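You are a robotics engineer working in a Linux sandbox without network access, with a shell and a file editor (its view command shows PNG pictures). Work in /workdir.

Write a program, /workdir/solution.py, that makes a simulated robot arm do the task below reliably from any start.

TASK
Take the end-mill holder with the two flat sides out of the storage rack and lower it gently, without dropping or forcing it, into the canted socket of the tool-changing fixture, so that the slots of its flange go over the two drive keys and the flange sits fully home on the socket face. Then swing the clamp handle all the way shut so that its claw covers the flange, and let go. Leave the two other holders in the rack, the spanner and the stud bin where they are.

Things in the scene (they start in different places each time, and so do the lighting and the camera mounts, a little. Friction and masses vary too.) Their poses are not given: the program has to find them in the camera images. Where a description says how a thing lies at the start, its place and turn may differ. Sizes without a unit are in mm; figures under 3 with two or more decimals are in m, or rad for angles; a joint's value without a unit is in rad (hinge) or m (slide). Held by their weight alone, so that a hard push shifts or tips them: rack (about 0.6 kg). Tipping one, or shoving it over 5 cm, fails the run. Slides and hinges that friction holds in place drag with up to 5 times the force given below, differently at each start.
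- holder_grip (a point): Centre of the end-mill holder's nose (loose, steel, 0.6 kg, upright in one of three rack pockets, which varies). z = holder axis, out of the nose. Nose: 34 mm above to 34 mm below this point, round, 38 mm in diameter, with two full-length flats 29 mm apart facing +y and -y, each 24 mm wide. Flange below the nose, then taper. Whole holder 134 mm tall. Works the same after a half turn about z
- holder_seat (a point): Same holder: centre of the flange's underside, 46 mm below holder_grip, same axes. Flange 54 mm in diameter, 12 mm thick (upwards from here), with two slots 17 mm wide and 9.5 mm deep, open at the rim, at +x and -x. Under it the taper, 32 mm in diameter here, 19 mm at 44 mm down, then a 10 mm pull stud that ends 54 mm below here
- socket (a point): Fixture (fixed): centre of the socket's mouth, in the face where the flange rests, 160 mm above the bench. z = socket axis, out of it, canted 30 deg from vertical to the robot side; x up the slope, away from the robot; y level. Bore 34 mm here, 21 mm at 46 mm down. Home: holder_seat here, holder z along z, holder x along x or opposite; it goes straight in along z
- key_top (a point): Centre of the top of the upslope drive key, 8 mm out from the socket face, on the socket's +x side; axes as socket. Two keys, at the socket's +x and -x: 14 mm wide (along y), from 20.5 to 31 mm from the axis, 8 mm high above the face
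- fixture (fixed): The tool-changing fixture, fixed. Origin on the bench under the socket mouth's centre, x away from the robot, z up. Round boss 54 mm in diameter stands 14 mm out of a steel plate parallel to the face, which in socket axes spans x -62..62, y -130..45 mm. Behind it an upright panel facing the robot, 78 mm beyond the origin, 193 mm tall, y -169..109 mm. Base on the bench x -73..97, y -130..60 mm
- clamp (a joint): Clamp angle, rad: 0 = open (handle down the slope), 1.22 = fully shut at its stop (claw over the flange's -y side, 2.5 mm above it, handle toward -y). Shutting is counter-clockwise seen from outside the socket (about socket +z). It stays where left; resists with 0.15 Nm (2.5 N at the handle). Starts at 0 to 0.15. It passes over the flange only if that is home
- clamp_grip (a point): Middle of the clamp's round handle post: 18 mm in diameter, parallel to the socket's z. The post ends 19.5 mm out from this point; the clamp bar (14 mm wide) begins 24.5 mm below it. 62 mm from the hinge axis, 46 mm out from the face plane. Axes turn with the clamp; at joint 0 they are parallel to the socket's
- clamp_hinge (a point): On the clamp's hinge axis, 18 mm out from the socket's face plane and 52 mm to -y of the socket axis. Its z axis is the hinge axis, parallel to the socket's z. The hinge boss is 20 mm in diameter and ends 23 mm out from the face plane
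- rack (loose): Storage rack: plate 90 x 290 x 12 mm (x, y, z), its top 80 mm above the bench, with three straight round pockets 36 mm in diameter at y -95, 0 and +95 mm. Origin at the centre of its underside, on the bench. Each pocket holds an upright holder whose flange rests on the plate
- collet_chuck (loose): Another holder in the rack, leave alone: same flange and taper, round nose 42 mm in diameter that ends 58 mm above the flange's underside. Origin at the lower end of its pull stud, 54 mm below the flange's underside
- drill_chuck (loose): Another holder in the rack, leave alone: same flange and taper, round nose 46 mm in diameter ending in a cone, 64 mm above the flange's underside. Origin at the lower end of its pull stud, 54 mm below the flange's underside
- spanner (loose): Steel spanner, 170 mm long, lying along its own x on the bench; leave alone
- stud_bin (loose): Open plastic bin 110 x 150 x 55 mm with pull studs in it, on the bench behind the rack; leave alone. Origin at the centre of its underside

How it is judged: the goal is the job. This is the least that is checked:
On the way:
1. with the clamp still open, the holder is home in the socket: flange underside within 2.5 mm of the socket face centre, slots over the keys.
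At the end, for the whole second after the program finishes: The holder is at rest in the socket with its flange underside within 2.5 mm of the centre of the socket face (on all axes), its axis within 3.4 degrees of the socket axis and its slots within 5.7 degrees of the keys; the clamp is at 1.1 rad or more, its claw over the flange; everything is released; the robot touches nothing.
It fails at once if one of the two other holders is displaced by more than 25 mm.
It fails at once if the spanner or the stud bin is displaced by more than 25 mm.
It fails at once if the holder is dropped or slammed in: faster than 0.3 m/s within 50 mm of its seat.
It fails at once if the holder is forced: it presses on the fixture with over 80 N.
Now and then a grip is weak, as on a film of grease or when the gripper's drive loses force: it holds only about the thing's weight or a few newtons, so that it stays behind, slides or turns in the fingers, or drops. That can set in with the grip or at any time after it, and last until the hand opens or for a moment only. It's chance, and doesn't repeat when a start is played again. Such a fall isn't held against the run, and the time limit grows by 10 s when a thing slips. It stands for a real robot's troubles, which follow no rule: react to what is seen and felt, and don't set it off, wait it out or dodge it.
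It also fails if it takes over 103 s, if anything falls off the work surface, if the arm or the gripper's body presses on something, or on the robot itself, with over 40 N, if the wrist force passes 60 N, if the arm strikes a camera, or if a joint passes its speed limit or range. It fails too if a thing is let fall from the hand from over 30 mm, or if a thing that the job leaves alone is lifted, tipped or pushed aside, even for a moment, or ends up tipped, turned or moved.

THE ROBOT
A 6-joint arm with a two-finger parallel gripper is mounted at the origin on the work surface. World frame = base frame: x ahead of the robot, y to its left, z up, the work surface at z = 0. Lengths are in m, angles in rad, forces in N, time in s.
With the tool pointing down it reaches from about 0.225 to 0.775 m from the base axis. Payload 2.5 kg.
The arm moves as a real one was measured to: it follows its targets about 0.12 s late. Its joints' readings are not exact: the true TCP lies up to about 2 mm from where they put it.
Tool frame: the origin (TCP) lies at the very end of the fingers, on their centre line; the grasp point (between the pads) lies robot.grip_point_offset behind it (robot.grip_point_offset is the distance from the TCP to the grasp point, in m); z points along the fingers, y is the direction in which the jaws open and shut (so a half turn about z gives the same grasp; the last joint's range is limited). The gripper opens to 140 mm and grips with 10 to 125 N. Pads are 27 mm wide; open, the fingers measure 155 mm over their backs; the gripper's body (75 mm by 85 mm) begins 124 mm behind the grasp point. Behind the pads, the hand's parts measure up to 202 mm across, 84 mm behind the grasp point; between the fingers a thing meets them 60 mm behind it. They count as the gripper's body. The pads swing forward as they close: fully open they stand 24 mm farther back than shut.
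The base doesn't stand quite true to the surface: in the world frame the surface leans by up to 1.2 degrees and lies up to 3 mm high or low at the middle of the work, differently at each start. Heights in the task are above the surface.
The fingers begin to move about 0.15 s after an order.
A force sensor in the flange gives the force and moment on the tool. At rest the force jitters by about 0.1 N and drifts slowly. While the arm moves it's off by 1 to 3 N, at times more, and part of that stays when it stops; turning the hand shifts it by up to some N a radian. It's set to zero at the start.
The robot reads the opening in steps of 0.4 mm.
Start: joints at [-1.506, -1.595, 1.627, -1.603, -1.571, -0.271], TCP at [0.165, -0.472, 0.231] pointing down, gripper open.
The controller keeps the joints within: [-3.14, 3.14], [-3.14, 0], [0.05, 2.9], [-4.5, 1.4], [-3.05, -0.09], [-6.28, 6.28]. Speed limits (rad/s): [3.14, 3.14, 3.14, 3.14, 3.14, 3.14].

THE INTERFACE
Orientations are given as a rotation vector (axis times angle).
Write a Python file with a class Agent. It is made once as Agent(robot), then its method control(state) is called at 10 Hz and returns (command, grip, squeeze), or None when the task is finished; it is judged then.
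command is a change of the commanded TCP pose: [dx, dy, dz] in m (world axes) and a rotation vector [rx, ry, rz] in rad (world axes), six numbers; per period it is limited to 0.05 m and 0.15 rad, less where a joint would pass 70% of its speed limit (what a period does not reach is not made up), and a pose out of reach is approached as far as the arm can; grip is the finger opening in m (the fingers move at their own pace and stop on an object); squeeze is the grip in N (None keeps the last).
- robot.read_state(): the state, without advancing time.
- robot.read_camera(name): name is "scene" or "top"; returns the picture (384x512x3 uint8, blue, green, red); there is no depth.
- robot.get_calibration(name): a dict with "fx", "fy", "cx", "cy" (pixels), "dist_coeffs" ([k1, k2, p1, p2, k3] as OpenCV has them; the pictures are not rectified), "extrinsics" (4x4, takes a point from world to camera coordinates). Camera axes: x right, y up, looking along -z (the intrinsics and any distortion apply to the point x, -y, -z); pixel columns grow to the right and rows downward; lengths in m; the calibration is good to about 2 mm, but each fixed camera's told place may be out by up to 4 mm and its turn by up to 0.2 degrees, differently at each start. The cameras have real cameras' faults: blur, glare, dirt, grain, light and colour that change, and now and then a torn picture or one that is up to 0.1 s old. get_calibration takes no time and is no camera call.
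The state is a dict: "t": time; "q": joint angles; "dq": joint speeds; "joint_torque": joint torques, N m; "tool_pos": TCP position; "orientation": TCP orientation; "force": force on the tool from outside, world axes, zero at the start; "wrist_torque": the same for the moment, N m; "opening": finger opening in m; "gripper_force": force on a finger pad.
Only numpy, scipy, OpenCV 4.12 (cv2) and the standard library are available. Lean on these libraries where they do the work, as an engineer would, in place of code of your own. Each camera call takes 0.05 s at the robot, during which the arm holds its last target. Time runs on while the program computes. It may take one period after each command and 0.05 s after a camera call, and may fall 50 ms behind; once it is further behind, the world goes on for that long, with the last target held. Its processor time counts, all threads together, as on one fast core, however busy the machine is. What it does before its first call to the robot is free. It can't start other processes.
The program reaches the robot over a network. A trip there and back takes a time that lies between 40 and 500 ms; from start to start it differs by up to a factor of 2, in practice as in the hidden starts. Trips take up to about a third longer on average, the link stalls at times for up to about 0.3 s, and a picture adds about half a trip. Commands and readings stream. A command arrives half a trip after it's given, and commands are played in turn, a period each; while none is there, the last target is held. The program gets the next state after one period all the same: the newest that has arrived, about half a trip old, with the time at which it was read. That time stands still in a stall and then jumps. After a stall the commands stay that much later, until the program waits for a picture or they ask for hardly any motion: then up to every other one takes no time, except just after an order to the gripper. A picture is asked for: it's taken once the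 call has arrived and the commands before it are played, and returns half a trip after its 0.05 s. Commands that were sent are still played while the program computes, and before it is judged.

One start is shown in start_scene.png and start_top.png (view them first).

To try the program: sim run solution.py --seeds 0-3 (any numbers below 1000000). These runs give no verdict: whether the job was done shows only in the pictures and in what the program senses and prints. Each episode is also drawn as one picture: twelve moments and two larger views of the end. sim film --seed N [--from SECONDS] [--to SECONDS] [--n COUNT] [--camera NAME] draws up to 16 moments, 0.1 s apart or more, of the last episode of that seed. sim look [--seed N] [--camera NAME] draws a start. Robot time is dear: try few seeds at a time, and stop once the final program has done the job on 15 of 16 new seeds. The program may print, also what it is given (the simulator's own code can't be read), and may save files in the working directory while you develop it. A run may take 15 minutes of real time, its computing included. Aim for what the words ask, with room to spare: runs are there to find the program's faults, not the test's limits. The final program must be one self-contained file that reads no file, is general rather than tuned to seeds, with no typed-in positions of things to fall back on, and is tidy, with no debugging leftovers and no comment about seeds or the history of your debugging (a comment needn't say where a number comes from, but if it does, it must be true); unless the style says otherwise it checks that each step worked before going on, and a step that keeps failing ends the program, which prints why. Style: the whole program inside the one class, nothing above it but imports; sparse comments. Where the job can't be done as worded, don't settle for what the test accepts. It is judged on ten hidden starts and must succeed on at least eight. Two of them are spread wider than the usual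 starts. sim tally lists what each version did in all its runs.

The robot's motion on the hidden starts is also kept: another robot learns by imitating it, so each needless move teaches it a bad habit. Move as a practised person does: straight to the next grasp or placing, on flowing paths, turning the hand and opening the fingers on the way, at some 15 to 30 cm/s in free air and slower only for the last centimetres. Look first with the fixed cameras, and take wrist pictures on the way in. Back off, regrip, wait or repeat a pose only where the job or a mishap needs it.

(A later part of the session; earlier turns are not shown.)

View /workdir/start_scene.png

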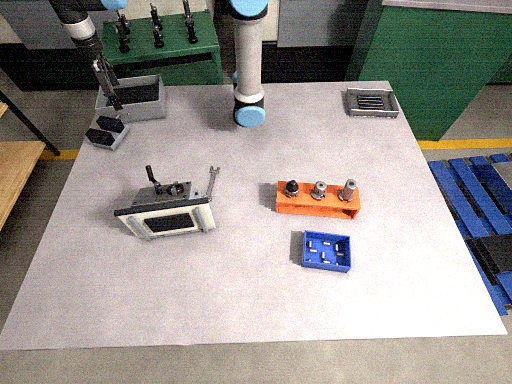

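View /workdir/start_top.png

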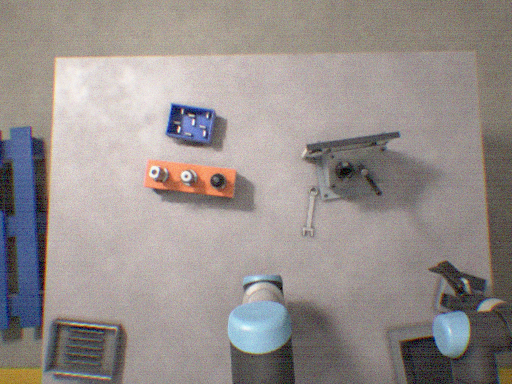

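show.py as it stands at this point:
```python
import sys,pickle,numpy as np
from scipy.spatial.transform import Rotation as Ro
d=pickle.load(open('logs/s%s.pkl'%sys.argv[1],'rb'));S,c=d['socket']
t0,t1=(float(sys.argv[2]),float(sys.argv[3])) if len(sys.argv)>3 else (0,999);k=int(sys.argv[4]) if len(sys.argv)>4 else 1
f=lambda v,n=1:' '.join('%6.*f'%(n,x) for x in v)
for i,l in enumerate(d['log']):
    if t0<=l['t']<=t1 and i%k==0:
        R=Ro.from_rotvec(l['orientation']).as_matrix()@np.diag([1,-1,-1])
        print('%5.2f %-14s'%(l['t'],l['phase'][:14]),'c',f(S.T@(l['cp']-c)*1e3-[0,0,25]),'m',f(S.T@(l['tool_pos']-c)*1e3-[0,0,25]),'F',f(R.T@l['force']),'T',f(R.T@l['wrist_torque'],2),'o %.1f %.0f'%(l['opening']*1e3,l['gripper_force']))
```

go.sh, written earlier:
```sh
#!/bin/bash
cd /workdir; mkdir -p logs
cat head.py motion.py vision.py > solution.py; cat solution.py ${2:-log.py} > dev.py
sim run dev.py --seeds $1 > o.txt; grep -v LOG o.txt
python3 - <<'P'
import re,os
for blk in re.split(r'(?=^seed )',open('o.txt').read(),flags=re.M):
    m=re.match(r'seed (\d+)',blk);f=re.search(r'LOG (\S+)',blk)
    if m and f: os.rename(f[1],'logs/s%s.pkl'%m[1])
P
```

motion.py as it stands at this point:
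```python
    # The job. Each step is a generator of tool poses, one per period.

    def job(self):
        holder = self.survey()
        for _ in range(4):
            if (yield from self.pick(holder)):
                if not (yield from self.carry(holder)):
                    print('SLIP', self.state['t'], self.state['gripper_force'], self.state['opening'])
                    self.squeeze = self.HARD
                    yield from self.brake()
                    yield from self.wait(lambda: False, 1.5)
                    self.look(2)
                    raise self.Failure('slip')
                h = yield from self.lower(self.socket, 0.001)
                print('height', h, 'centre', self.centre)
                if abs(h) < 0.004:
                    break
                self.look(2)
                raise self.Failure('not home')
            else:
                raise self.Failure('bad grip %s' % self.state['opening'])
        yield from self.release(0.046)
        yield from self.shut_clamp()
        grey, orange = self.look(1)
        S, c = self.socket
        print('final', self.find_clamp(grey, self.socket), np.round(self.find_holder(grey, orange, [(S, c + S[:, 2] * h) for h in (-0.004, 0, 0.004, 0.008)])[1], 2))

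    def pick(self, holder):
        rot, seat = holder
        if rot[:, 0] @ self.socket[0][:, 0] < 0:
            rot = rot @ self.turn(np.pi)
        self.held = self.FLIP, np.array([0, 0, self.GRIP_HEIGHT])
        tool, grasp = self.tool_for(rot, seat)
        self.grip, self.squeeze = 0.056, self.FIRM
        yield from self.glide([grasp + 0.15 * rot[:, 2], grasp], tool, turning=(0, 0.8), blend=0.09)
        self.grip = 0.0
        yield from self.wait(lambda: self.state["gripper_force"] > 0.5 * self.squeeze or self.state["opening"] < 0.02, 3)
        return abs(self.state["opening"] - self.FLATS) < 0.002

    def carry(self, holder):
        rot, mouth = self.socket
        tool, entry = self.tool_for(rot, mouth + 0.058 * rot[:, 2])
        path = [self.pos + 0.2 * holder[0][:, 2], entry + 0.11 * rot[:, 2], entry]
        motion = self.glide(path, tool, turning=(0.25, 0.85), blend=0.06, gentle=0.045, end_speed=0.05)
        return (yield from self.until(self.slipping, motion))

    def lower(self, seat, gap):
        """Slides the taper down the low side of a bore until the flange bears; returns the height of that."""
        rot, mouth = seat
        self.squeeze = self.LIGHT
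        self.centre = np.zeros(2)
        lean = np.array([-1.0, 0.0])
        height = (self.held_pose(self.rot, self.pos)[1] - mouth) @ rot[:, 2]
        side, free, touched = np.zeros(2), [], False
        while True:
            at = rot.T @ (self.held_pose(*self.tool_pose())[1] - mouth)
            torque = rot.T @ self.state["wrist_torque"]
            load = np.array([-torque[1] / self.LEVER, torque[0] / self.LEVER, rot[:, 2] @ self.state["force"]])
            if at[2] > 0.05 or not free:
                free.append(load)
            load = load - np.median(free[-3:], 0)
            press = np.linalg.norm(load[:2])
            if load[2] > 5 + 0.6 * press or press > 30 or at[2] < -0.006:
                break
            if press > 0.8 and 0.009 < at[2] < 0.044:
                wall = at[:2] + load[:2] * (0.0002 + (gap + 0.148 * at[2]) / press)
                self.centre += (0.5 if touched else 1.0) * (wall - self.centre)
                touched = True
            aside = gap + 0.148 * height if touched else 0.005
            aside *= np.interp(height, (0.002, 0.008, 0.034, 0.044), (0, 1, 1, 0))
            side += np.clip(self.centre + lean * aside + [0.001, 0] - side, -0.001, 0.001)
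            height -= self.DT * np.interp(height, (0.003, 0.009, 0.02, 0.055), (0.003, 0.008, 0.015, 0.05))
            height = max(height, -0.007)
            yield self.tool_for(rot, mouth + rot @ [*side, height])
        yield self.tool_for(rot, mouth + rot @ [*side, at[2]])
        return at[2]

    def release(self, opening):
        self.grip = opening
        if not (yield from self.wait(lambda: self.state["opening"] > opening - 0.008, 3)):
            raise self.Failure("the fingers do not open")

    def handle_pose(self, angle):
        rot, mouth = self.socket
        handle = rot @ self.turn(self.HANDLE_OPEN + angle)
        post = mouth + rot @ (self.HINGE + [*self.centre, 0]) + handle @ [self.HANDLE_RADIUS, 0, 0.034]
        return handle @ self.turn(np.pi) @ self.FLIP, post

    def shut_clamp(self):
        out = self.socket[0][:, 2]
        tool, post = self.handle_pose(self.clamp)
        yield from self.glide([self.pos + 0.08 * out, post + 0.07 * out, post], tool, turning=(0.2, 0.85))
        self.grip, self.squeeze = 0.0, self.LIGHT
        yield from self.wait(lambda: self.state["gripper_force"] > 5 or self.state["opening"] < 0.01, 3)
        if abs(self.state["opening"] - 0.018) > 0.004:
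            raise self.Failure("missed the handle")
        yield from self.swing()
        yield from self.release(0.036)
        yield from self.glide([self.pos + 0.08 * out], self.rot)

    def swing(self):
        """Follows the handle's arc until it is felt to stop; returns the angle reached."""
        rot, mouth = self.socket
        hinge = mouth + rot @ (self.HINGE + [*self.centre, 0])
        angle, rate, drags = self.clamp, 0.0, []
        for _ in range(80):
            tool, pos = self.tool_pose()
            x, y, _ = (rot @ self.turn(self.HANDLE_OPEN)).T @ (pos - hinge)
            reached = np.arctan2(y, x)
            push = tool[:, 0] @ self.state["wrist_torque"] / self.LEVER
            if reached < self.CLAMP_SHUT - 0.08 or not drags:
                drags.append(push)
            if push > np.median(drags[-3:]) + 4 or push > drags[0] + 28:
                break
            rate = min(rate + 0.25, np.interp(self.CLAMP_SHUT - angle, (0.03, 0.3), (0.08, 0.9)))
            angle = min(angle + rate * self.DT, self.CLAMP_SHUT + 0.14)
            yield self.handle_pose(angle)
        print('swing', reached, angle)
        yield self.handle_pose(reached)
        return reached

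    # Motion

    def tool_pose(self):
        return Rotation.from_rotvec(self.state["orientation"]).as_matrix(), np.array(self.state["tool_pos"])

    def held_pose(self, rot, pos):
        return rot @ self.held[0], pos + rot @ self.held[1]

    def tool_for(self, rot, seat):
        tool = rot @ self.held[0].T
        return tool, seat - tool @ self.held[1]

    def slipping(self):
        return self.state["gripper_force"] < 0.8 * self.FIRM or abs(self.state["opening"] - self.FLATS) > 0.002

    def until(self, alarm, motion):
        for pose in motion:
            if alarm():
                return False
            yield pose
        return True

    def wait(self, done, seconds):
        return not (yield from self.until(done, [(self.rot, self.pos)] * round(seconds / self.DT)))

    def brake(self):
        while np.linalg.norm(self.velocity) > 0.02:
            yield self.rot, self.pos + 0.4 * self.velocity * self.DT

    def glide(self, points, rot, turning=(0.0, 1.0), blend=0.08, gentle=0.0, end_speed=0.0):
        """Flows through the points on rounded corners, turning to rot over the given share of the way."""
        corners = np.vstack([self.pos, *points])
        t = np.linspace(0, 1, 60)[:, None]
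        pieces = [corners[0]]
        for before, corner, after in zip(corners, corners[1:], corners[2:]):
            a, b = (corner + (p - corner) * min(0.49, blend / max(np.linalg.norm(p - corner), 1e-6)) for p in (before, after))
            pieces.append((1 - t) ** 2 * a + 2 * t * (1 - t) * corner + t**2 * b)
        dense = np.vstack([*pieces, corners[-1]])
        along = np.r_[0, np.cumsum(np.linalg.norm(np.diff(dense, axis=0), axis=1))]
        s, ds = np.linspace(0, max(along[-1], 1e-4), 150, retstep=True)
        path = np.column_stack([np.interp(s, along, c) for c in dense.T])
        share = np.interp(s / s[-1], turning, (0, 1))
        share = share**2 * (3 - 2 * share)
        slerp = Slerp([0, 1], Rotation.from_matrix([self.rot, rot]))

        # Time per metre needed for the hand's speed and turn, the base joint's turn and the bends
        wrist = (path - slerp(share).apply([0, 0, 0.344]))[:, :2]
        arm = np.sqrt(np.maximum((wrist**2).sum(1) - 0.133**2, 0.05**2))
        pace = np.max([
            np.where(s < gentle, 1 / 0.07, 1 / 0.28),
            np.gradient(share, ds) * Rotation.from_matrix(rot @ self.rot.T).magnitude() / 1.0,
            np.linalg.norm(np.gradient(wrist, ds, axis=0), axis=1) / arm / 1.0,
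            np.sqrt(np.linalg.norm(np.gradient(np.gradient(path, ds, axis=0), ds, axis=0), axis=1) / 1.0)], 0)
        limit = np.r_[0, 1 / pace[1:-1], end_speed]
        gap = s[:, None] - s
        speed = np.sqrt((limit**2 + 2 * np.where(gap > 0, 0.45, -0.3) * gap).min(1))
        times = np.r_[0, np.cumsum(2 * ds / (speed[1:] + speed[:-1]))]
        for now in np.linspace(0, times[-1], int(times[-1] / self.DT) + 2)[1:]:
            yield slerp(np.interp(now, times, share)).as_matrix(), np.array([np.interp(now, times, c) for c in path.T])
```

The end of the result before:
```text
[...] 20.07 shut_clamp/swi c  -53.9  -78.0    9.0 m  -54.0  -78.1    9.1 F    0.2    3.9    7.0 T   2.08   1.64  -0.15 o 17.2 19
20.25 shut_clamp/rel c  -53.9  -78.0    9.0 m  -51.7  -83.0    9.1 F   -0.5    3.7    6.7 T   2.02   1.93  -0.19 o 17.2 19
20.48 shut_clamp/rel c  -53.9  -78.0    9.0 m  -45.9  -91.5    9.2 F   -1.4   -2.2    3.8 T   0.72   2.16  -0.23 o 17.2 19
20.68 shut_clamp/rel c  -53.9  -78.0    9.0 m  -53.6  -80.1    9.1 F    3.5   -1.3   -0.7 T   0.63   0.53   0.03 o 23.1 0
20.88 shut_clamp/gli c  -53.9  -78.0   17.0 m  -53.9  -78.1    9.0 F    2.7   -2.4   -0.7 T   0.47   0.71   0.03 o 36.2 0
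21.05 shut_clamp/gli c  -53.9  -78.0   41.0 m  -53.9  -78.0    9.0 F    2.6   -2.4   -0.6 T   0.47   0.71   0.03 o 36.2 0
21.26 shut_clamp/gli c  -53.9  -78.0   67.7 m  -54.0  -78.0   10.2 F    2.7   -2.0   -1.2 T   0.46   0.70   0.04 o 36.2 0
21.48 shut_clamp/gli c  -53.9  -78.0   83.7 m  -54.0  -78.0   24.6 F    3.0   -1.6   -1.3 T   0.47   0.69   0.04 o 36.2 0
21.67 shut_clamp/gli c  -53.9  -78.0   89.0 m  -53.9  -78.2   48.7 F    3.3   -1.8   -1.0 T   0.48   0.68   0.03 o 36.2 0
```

```bash
cd /workdir; cat log.py - > exp1.py <<'E'
    def job(self):
        holder = self.survey()
        yield from self.pick(holder)
        for g,q in ((0,45),(0.004,14),(0.0,120),(0.006,14),(0.0275,45),(0.0285,45),(0.0295,14),(0,14),(0,45)):
            self.grip,self.squeeze=g,q;self.phase='%g %g'%(g,q)
            yield from self.wait(lambda:False,1.2)
E
./go.sh 6 exp1.py; python3 show.py 6 7.5 30 3
```

```text
seed 6: ran (21.03 s, 1.89 s of it while the program computed)
  peaks (forces smoothed over 0.04 s; joint_speed as a share of its limit): {'wrist_N': 3.76, 'joint_speed': 0.24}
  printed:
    scores [0.67 0.78 0.79 0.19 0.18] socket [ 0.6809 -0.1562  0.1581] holder [0.4939 0.1588 0.0812] 15.4 clamp 0.095
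seed 6 drawn, picture: /workdir/pics/film_31_6.png
1 run
 7.55 pick/glide     c -122.7  347.7  -10.8 m  -81.2  345.3   64.2 F   -5.0    0.7    0.1 T   0.03   0.06  -0.15 o 56.0 0
 7.85 pick/wait      c -125.7  347.7  -15.9 m -107.5  347.6   15.4 F   -5.2    0.9    0.7 T   0.00   0.14  -0.16 o 56.0 0
 8.12 pick/wait      c -125.7  347.7  -15.9 m -121.6  347.7   -8.7 F   -5.7    0.6   -0.2 T  -0.00   0.15  -0.16 o 56.0 0
 8.39 pick/wait      c -125.7  347.7  -15.9 m -125.6  347.7  -15.7 F   -5.0    0.8    0.0 T   0.01   0.14  -0.16 o 53.7 0
 8.74 0 45           c -125.7  347.7  -15.9 m -125.5  347.7  -15.8 F   -5.0    0.8    3.1 T   0.10   0.15  -0.15 o 28.7 45
 9.05 0 45           c -125.7  347.7  -15.9 m -125.4  347.7  -15.8 F   -5.1    0.6    3.3 T   0.10   0.15  -0.15 o 28.7 45
 9.33 0 45           c -125.7  347.7  -15.9 m -125.4  347.7  -15.8 F   -5.1    0.7    3.1 T   0.10   0.15  -0.15 o 28.7 45
 9.62 0 45           c -125.7  347.7  -15.9 m -125.5  347.7  -15.9 F   -4.9    0.6    3.2 T   0.10   0.14  -0.15 o 28.7 45
 9.96 0.004 14       c -125.7  347.7  -15.9 m -125.4  347.7  -15.8 F   -5.3    0.8    3.0 T   0.11   0.14  -0.15 o 28.7 45
10.26 0.004 14       c -125.7  347.7  -15.9 m -125.4  347.7  -15.8 F   -5.0    0.3    3.0 T   0.09   0.14  -0.15 o 28.7 45
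10.48 0.004 14       c -125.7  347.7  -15.9 m -125.5  347.7  -15.8 F   -5.2    0.6    2.7 T   0.10   0.16  -0.18 o 28.7 25
10.85 0.004 14       c -125.7  347.7  -15.9 m -125.5  347.7  -15.9 F   -5.2    0.7    2.7 T   0.10   0.16  -0.18 o 28.7 25
11.16 0 120          c -125.7  347.7  -15.9 m -125.5  347.7  -15.9 F   -5.3    0.7    2.8 T   0.10   0.17  -0.18 o 28.7 25
11.45 0 120          c -125.7  347.7  -15.9 m -125.3  347.6  -15.8 F   -5.3   -0.1    3.5 T  -0.08   0.10  -0.17 o 27.2 118
11.76 0 120          c -125.7  347.7  -15.9 m -125.3  347.6  -15.8 F   -4.9    0.3    3.6 T  -0.07   0.11  -0.16 o 27.2 118
12.06 0 120          c -125.7  347.7  -15.9 m -125.3  347.6  -15.8 F   -5.1    0.2    3.6 T  -0.08   0.11  -0.18 o 27.2 118
12.22 0.006 14       c -125.7  347.7  -15.9 m -125.3  347.6  -15.8 F   -5.1    0.1    3.7 T  -0.08   0.10  -0.17 o 27.2 118
12.65 0.006 14       c -125.7  347.7  -15.9 m -125.4  347.6  -15.8 F   -5.0   -0.1    3.3 T  -0.11   0.05  -0.16 o 27.6 107
12.93 0.006 14       c -125.7  347.7  -15.9 m -125.4  347.6  -15.8 F   -5.2   -0.1    3.1 T  -0.10   0.05  -0.17 o 27.6 107
13.24 0.006 14       c -125.7  347.7  -15.9 m -125.4  347.6  -15.8 F   -4.9   -0.1    3.0 T  -0.10   0.04  -0.17 o 27.6 107
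13.53 0.0275 45      c -125.7  347.7  -15.9 m -125.4  347.6  -15.8 F   -4.6   -0.0    3.1 T  -0.10   0.05  -0.17 o 27.6 107
13.86 0.0275 45      c -125.7  347.7  -15.9 m -125.4  347.6  -15.8 F   -5.0   -0.1    3.1 T  -0.10   0.05  -0.17 o 27.6 107
14.08 0.0275 45      c -125.7  347.7  -15.9 m -125.4  347.6  -15.9 F   -4.6   -0.3    1.5 T  -0.18  -0.11  -0.17 o 28.0 65
14.46 0.0275 45      c -125.7  347.7  -15.9 m -125.4  347.6  -15.9 F   -4.2   -0.0    1.5 T  -0.18  -0.11  -0.17 o 28.0 65
14.59 0.0285 45      c -125.7  347.7  -15.9 m -125.4  347.6  -15.9 F   -4.1   -0.2    1.7 T  -0.18  -0.11  -0.17 o 28.0 65
15.06 0.0285 45      c -125.7  347.7  -15.9 m -125.4  347.6  -15.9 F   -4.4   -0.3    1.6 T  -0.18  -0.11  -0.17 o 28.0 65
15.34 0.0285 45      c -125.7  347.7  -15.9 m -125.6  347.6  -16.0 F   -4.5   -0.1    0.6 T  -0.14  -0.11  -0.18 o 28.7 22
15.63 0.0285 45      c -125.7  347.7  -15.9 m -125.6  347.6  -16.0 F   -4.5   -0.3    0.7 T  -0.14  -0.11  -0.18 o 28.7 22
15.93 0.0295 14      c -125.7  347.7  -15.9 m -125.6  347.6  -15.9 F   -4.6   -0.1    0.4 T  -0.14  -0.11  -0.17 o 28.7 22
16.20 0.0295 14      c -125.7  347.7  -15.9 m -125.5  347.6  -15.9 F   -4.5   -0.1    0.5 T  -0.14  -0.11  -0.18 o 28.7 22
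16.53 0.0295 14      c -125.7  347.7  -15.9 m -125.7  347.7  -16.0 F   -5.1    0.4    0.7 T  -0.00   0.14  -0.15 o 29.5 0
16.82 0.0295 14      c -125.7  347.7  -15.9 m -125.7  347.7  -15.9 F   -5.1    0.7    0.6 T  -0.01   0.15  -0.15 o 29.5 0
17.05 0 14           c -125.7  347.7  -15.9 m -125.7  347.7  -15.9 F   -5.0    0.6    0.6 T  -0.01   0.14  -0.15 o 29.5 0
17.45 0 14           c -125.7  347.7  -15.9 m -125.7  347.7  -15.9 F   -5.1    0.5    0.4 T  -0.00   0.15  -0.16 o 29.5 0
17.76 0 14           c -125.7  347.7  -15.9 m -125.6  347.6  -15.9 F   -5.0    0.1    0.8 T  -0.06   0.14  -0.16 o 28.7 14
18.03 0 14           c -125.7  347.7  -15.9 m -125.6  347.6  -15.9 F   -5.0    0.2    0.9 T  -0.05   0.13  -0.16 o 28.7 14
18.34 0 45           c -125.7  347.7  -15.9 m -125.6  347.6  -15.9 F   -5.3    0.1    0.8 T  -0.06   0.13  -0.16 o 28.7 14
18.62 0 45           c -125.7  347.7  -15.9 m -125.5  347.6  -15.9 F   -5.0   -0.1    1.7 T  -0.08   0.13  -0.16 o 28.3 46
18.94 0 45           c -125.7  347.7  -15.9 m -125.5  347.6  -15.9 F   -5.1    0.1    1.6 T  -0.09   0.12  -0.16 o 28.3 46
19.25 0 45           c -125.7  347.7  -15.9 m -125.5  347.6  -15.9 F   -5.0   -0.1    1.6 T  -0.09   0.12  -0.15 o 28.3 46
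```

```bash
cd /workdir; python3 - <<'E'
s=open('motion.py').read()
a=s.index('    def job');b=s.index('    def release')
s=s[:a]+'''    def job(self):
        holder = self.survey()
        yield from self.reach(holder)
        for _ in range(5):
            if not (yield from self.grasp()):
                raise self.Failure('bad grip %s' % self.state['opening'])
            home = self.rot, self.pos
            if not (yield from self.carry(holder)):
                print('SLIP', self.state['t'], self.state['gripper_force'], self.state['opening'], (self.pos-home[1]).round(3))
                yield from self.brake()
                if self.holding() and self.rot[:, 2] @ home[0][:, 2] > np.cos(0.15):
                    if (yield from self.put_back(*home)):
                        continue
                self.look(2)
                raise self.Failure('slip')
            h = yield from self.lower()
            print('height %.1f' % (h*1e3), 'centre', (self.centre*1e3).round(1))
            if abs(h) < 0.004:
                break
            yield from self.wait(lambda: False, 1)
            self.look(2)
            raise self.Failure('not home')
        yield from self.release(0.046)
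        yield from self.shut_clamp()
        grey, orange = self.look(1)
        S, c = self.socket
        print('final', np.round(self.find_clamp(grey, self.socket),2), np.round(self.find_holder(grey, orange, [(S, c + S[:, 2] * h) for h in (-0.004, 0, 0.004, 0.008)])[1], 2))

    def reach(self, holder):
        rot, seat = holder
        if rot[:, 0] @ self.socket[0][:, 0] < 0:
            rot = rot @ self.turn(np.pi)
        self.held = self.FLIP, np.array([0, 0, self.GRIP_HEIGHT])
        tool, grasp = self.tool_for(rot, seat)
        self.grip = 0.056
        yield from self.glide([grasp + 0.15 * rot[:, 2], grasp], tool, turning=(0, 0.8), blend=0.09)

    def grasp(self):
        self.grip, self.squeeze = 0.0, self.FIRM
        yield from self.wait(lambda: self.state["gripper_force"] > 0.8 * self.FIRM or self.state["opening"] < 0.02, 2)
        return self.holding()

    def carry(self, holder):
        rot, mouth = self.socket
        tool, entry = self.tool_for(rot, mouth + rot @ [0.002, 0, 0.058])
        path = [self.pos + 0.2 * holder[0][:, 2], entry + 0.11 * rot[:, 2], entry]
        motion = self.glide(path, tool, turning=(0.25, 0.85), blend=0.06, gentle=0.045, end_speed=0.05)
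        return (yield from self.until(self.slipping, motion))

    def put_back(self, tool, grasp):
        """Returns a slipping holder to its pocket, held so lightly that it can slide back up the pads."""
        up = -tool[:, 2]
        if np.linalg.norm(np.cross(self.pos - grasp, up)) > 0.003:
            motion = self.glide([grasp + 0.19 * up, grasp + 0.1 * up], tool, turning=(0, 0.6), blend=0.04, end_speed=0.05)
            if not (yield from self.until(lambda: not self.holding(), motion)):
                return False
        self.grip = self.FLATS - 0.0003
        yield from self.glide([grasp], tool, gentle=1.0)
        yield from self.release(0.04)
        return True

    def lower(self):
        """Slides the taper down the low side of the bore until the flange bears; returns at what height."""
        rot, mouth = self.socket
        self.centre = np.array([0.001, 0.0])
        *side, height = rot.T @ (self.held_pose(self.rot, self.pos)[1] - mouth)
        free, touched = [], False
        for _ in range(250):
            at = rot.T @ (self.held_pose(*self.tool_pose())[1] - mouth)
            torque = rot.T @ self.state["wrist_torque"]
            load = np.array([-torque[1] / self.LEVER, torque[0] / self.LEVER, rot[:, 2] @ self.state["force"]])
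            if at[2] > 0.05 or not free:
                free.append(load)
            load = load - np.median(free[-3:], 0)
            press = np.linalg.norm(load[:2])
            if load[2] > 5 + 0.6 * press or press > 30 or at[2] < -0.006:
                break
            if press > 0.8 and 0.009 < at[2] < 0.044:
                middle = at[:2] + load[:2] * (0.0002 + (0.001 + 0.148 * at[2]) / press)
                self.centre += (0.5 if touched else 1.0) * (middle - self.centre)
                touched = True
            lean = 0.001 + 0.148 * height if touched else 0.0035
            lean *= np.interp(height, (0.002, 0.008, 0.034, 0.046), (0, 1, 1, 0))
            side += np.clip(self.centre + [0.001 - lean, 0] - side, -0.001, 0.001)
            # Never order more than the arm's springiness can take, however late the readings are
            deepest = at[2] - np.interp(at[2], (0.004, 0.006, 0.011, 0.04), (0.001, 0.002, 0.002, 0.03))
            step = self.DT * np.interp(height, (0.003, 0.009, 0.02, 0.055), (0.004, 0.008, 0.018, 0.05))
            height = min(height, max(height - step, deepest))
            yield self.tool_for(rot, mouth + rot @ [*side, height])
        yield self.tool_for(rot, mouth + rot @ [*side, at[2]])
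        return at[2]

'''+s[b:]
a=s.index('        angle, rate, drags');b=s.index("        print('swing'")
s=s[:a]+'''        angle, rate, pushes = self.clamp, 0.0, []
        for _ in range(100):
            tool, pos = self.tool_pose()
            x, y, _ = (rot @ self.turn(self.HANDLE_OPEN)).T @ (pos - hinge)
            reached = np.arctan2(y, x)
            pushes.append(tool[:, 0] @ self.state["wrist_torque"] / self.LEVER)
            at_stop = reached > self.CLAMP_SHUT - 0.07 and pushes[-1] > np.median(pushes[-8:]) + 2.5
            if at_stop or pushes[-1] > pushes[0] + 28 or reached > self.CLAMP_SHUT + 0.12:
                break
            rate = min(rate + 0.25, np.interp(self.CLAMP_SHUT - angle, (0.02, 0.25), (0.08, 0.9)))
            angle = min(angle + rate * self.DT, max(self.CLAMP_SHUT, reached + 0.04))
            yield self.handle_pose(angle)
'''+s[b:]
s=s.replace("print('swing', reached, angle)","print('swing %.3f %.3f'%( reached, angle))")
s=s.replace('''    def slipping(self):
        return self.state["gripper_force"] < 0.8 * self.FIRM or abs(self.state["opening"] - self.FLATS) > 0.002
''','''    def holding(self):
        return abs(self.state["opening"] - self.FLATS) < 0.0017

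    def slipping(self):
        return self.state["gripper_force"] < 0.8 * self.FIRM or not self.holding()
''')
s=s.replace('''            yield self.rot, self.pos + 0.4 * self.velocity * self.DT
''','''            yield self.rot, self.pos + 0.4 * self.velocity * self.DT
        yield from self.wait(lambda: np.linalg.norm(self.state["tool_pos"] - self.pos) < 0.003, 1.5)
''')
open('motion.py','w').write(s)
E
./go.sh 6-13
```

```text
seed 6: ran (20.82 s, 1.92 s of it while the program computed)
  peaks (forces smoothed over 0.04 s; joint_speed as a share of its limit): {'wrist_N': 33.71, 'joint_speed': 0.24}
  printed:
    scores [0.67 0.78 0.79 0.19 0.18] socket [ 0.6809 -0.1562  0.1581] holder [0.4939 0.1588 0.0812] 15.4 clamp 0.095
    height 5.0 centre [2.8 0.3]
    Stopped: not home
seed 7: ran (14.99 s, 1.86 s of it while the program computed)
  peaks (forces smoothed over 0.04 s; joint_speed as a share of its limit): {'wrist_N': 6.71, 'joint_speed': 0.26}
  printed:
    scores [0.67 0.87 0.04 0.35 0.75] socket [ 0.5787 -0.2119  0.1585] holder [0.5065 0.2531 0.0861] -8.9 clamp 0.05
    SLIP 10.525 0.0 0.01865 [-0.006 -0.111  0.203]
    Stopped: slip
seed 8: ran (28.28 s, 2.09 s of it while the program computed)
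  peaks (forces smoothed over 0.04 s; joint_speed as a share of its limit): {'wrist_N': 43.73, 'joint_speed': 0.43}
  printed:
    scores [0.61 0.89 0.36 0.82 0.16] socket [ 0.6419 -0.2318  0.159 ] holder [0.5377 0.2153 0.0803] -6.0 clamp 0.05
    height 1.3 centre [5.6 1.6]
    swing 1.174 1.220
    final [1.25 1.62] [0.38 0.51 0.35 0.21]
seed 9: ran (17.78 s, 1.87 s of it while the program computed)
  peaks (forces smoothed over 0.04 s; joint_speed as a share of its limit): {'wrist_N': 6.66, 'joint_speed': 0.51}
  printed:
    scores [0.74 0.81 0.82 0.1  0.22] socket [ 0.5774 -0.1514  0.1606] holder [0.5722 0.0531 0.0808] -27.5 clamp 0.02
    height 10.2 centre [-0.5 -2.8]
    Stopped: not home
seed 10: ran (26.82 s, 2.15 s of it while the program computed)
  peaks (forces smoothed over 0.04 s; joint_speed as a share of its limit): {'wrist_N': 26.73, 'joint_speed': 0.46}
  printed:
    scores [0.62 0.85 0.28 0.88 0.25] socket [ 0.5511 -0.2197  0.1597] holder [0.4175 0.0983 0.0834] -13.2 clamp 0.11
    height 0.2 centre [ 0.9 -3.6]
    swing 1.236 1.274
    final [1.26 1.45] [0.42 0.44 0.3  0.14]
seed 11: ran (30.64 s, 2.12 s of it while the program computed)
  peaks (forces smoothed over 0.04 s; joint_speed as a share of its limit): {'wrist_N': 45.55, 'joint_speed': 0.41}
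  printed:
    scores [0.67 0.87 1.   0.07 0.03] socket [ 0.5325 -0.212   0.1603] holder [0.506  0.1313 0.0777] 22.7 clamp 0.08
    height -1.3 centre [1. 0.]
    swing 1.265 1.304
    final [1.26 1.55] [0.3  0.47 0.34 0.08]
seed 12: ran (31.71 s, 2.08 s of it while the program computed)
  peaks (forces smoothed over 0.04 s; joint_speed as a share of its limit): {'wrist_N': 33.7, 'joint_speed': 0.45}
  printed:
    scores [0.69 0.85 0.16 0.17 0.9 ] socket [ 0.498  -0.0917  0.1601] holder [0.343  0.3952 0.0754] 12.6 clamp 0.02
    height 1.0 centre [ 5.2 -1.2]
    swing 1.209 1.241
    final [1.28 1.76] [0.27 0.5  0.44 0.13]
seed 13: ran (25.67 s, 1.97 s of it while the program computed)
  peaks (forces smoothed over 0.04 s; joint_speed as a share of its limit): {'wrist_N': 48.76, 'joint_speed': 0.43}
  printed:
    scores [0.72 0.86 0.24 0.08 0.79] socket [ 0.5644 -0.2171  0.1596] holder [0.4818 0.2182 0.0826] 19.5 clamp 0.035
    height 0.9 centre [ 3.1 -3. ]
    swing 1.171 1.220
    final [1.25 1.43] [0.32 0.45 0.29 0.07]
seed 6 drawn, picture: /workdir/pics/film_39_6.png
seed 7 drawn, picture: /workdir/pics/film_39_7.png
seed 8 drawn, picture: /workdir/pics/film_39_8.png
seed 9 drawn, picture: /workdir/pics/film_39_9.png
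seed 10 drawn, picture: /workdir/pics/film_39_10.png
seed 11 drawn, picture: /workdir/pics/film_39_11.png
seed 12 drawn, picture: /workdir/pics/film_39_12.png
seed 13 drawn, picture: /workdir/pics/film_39_13.png
8 run
```

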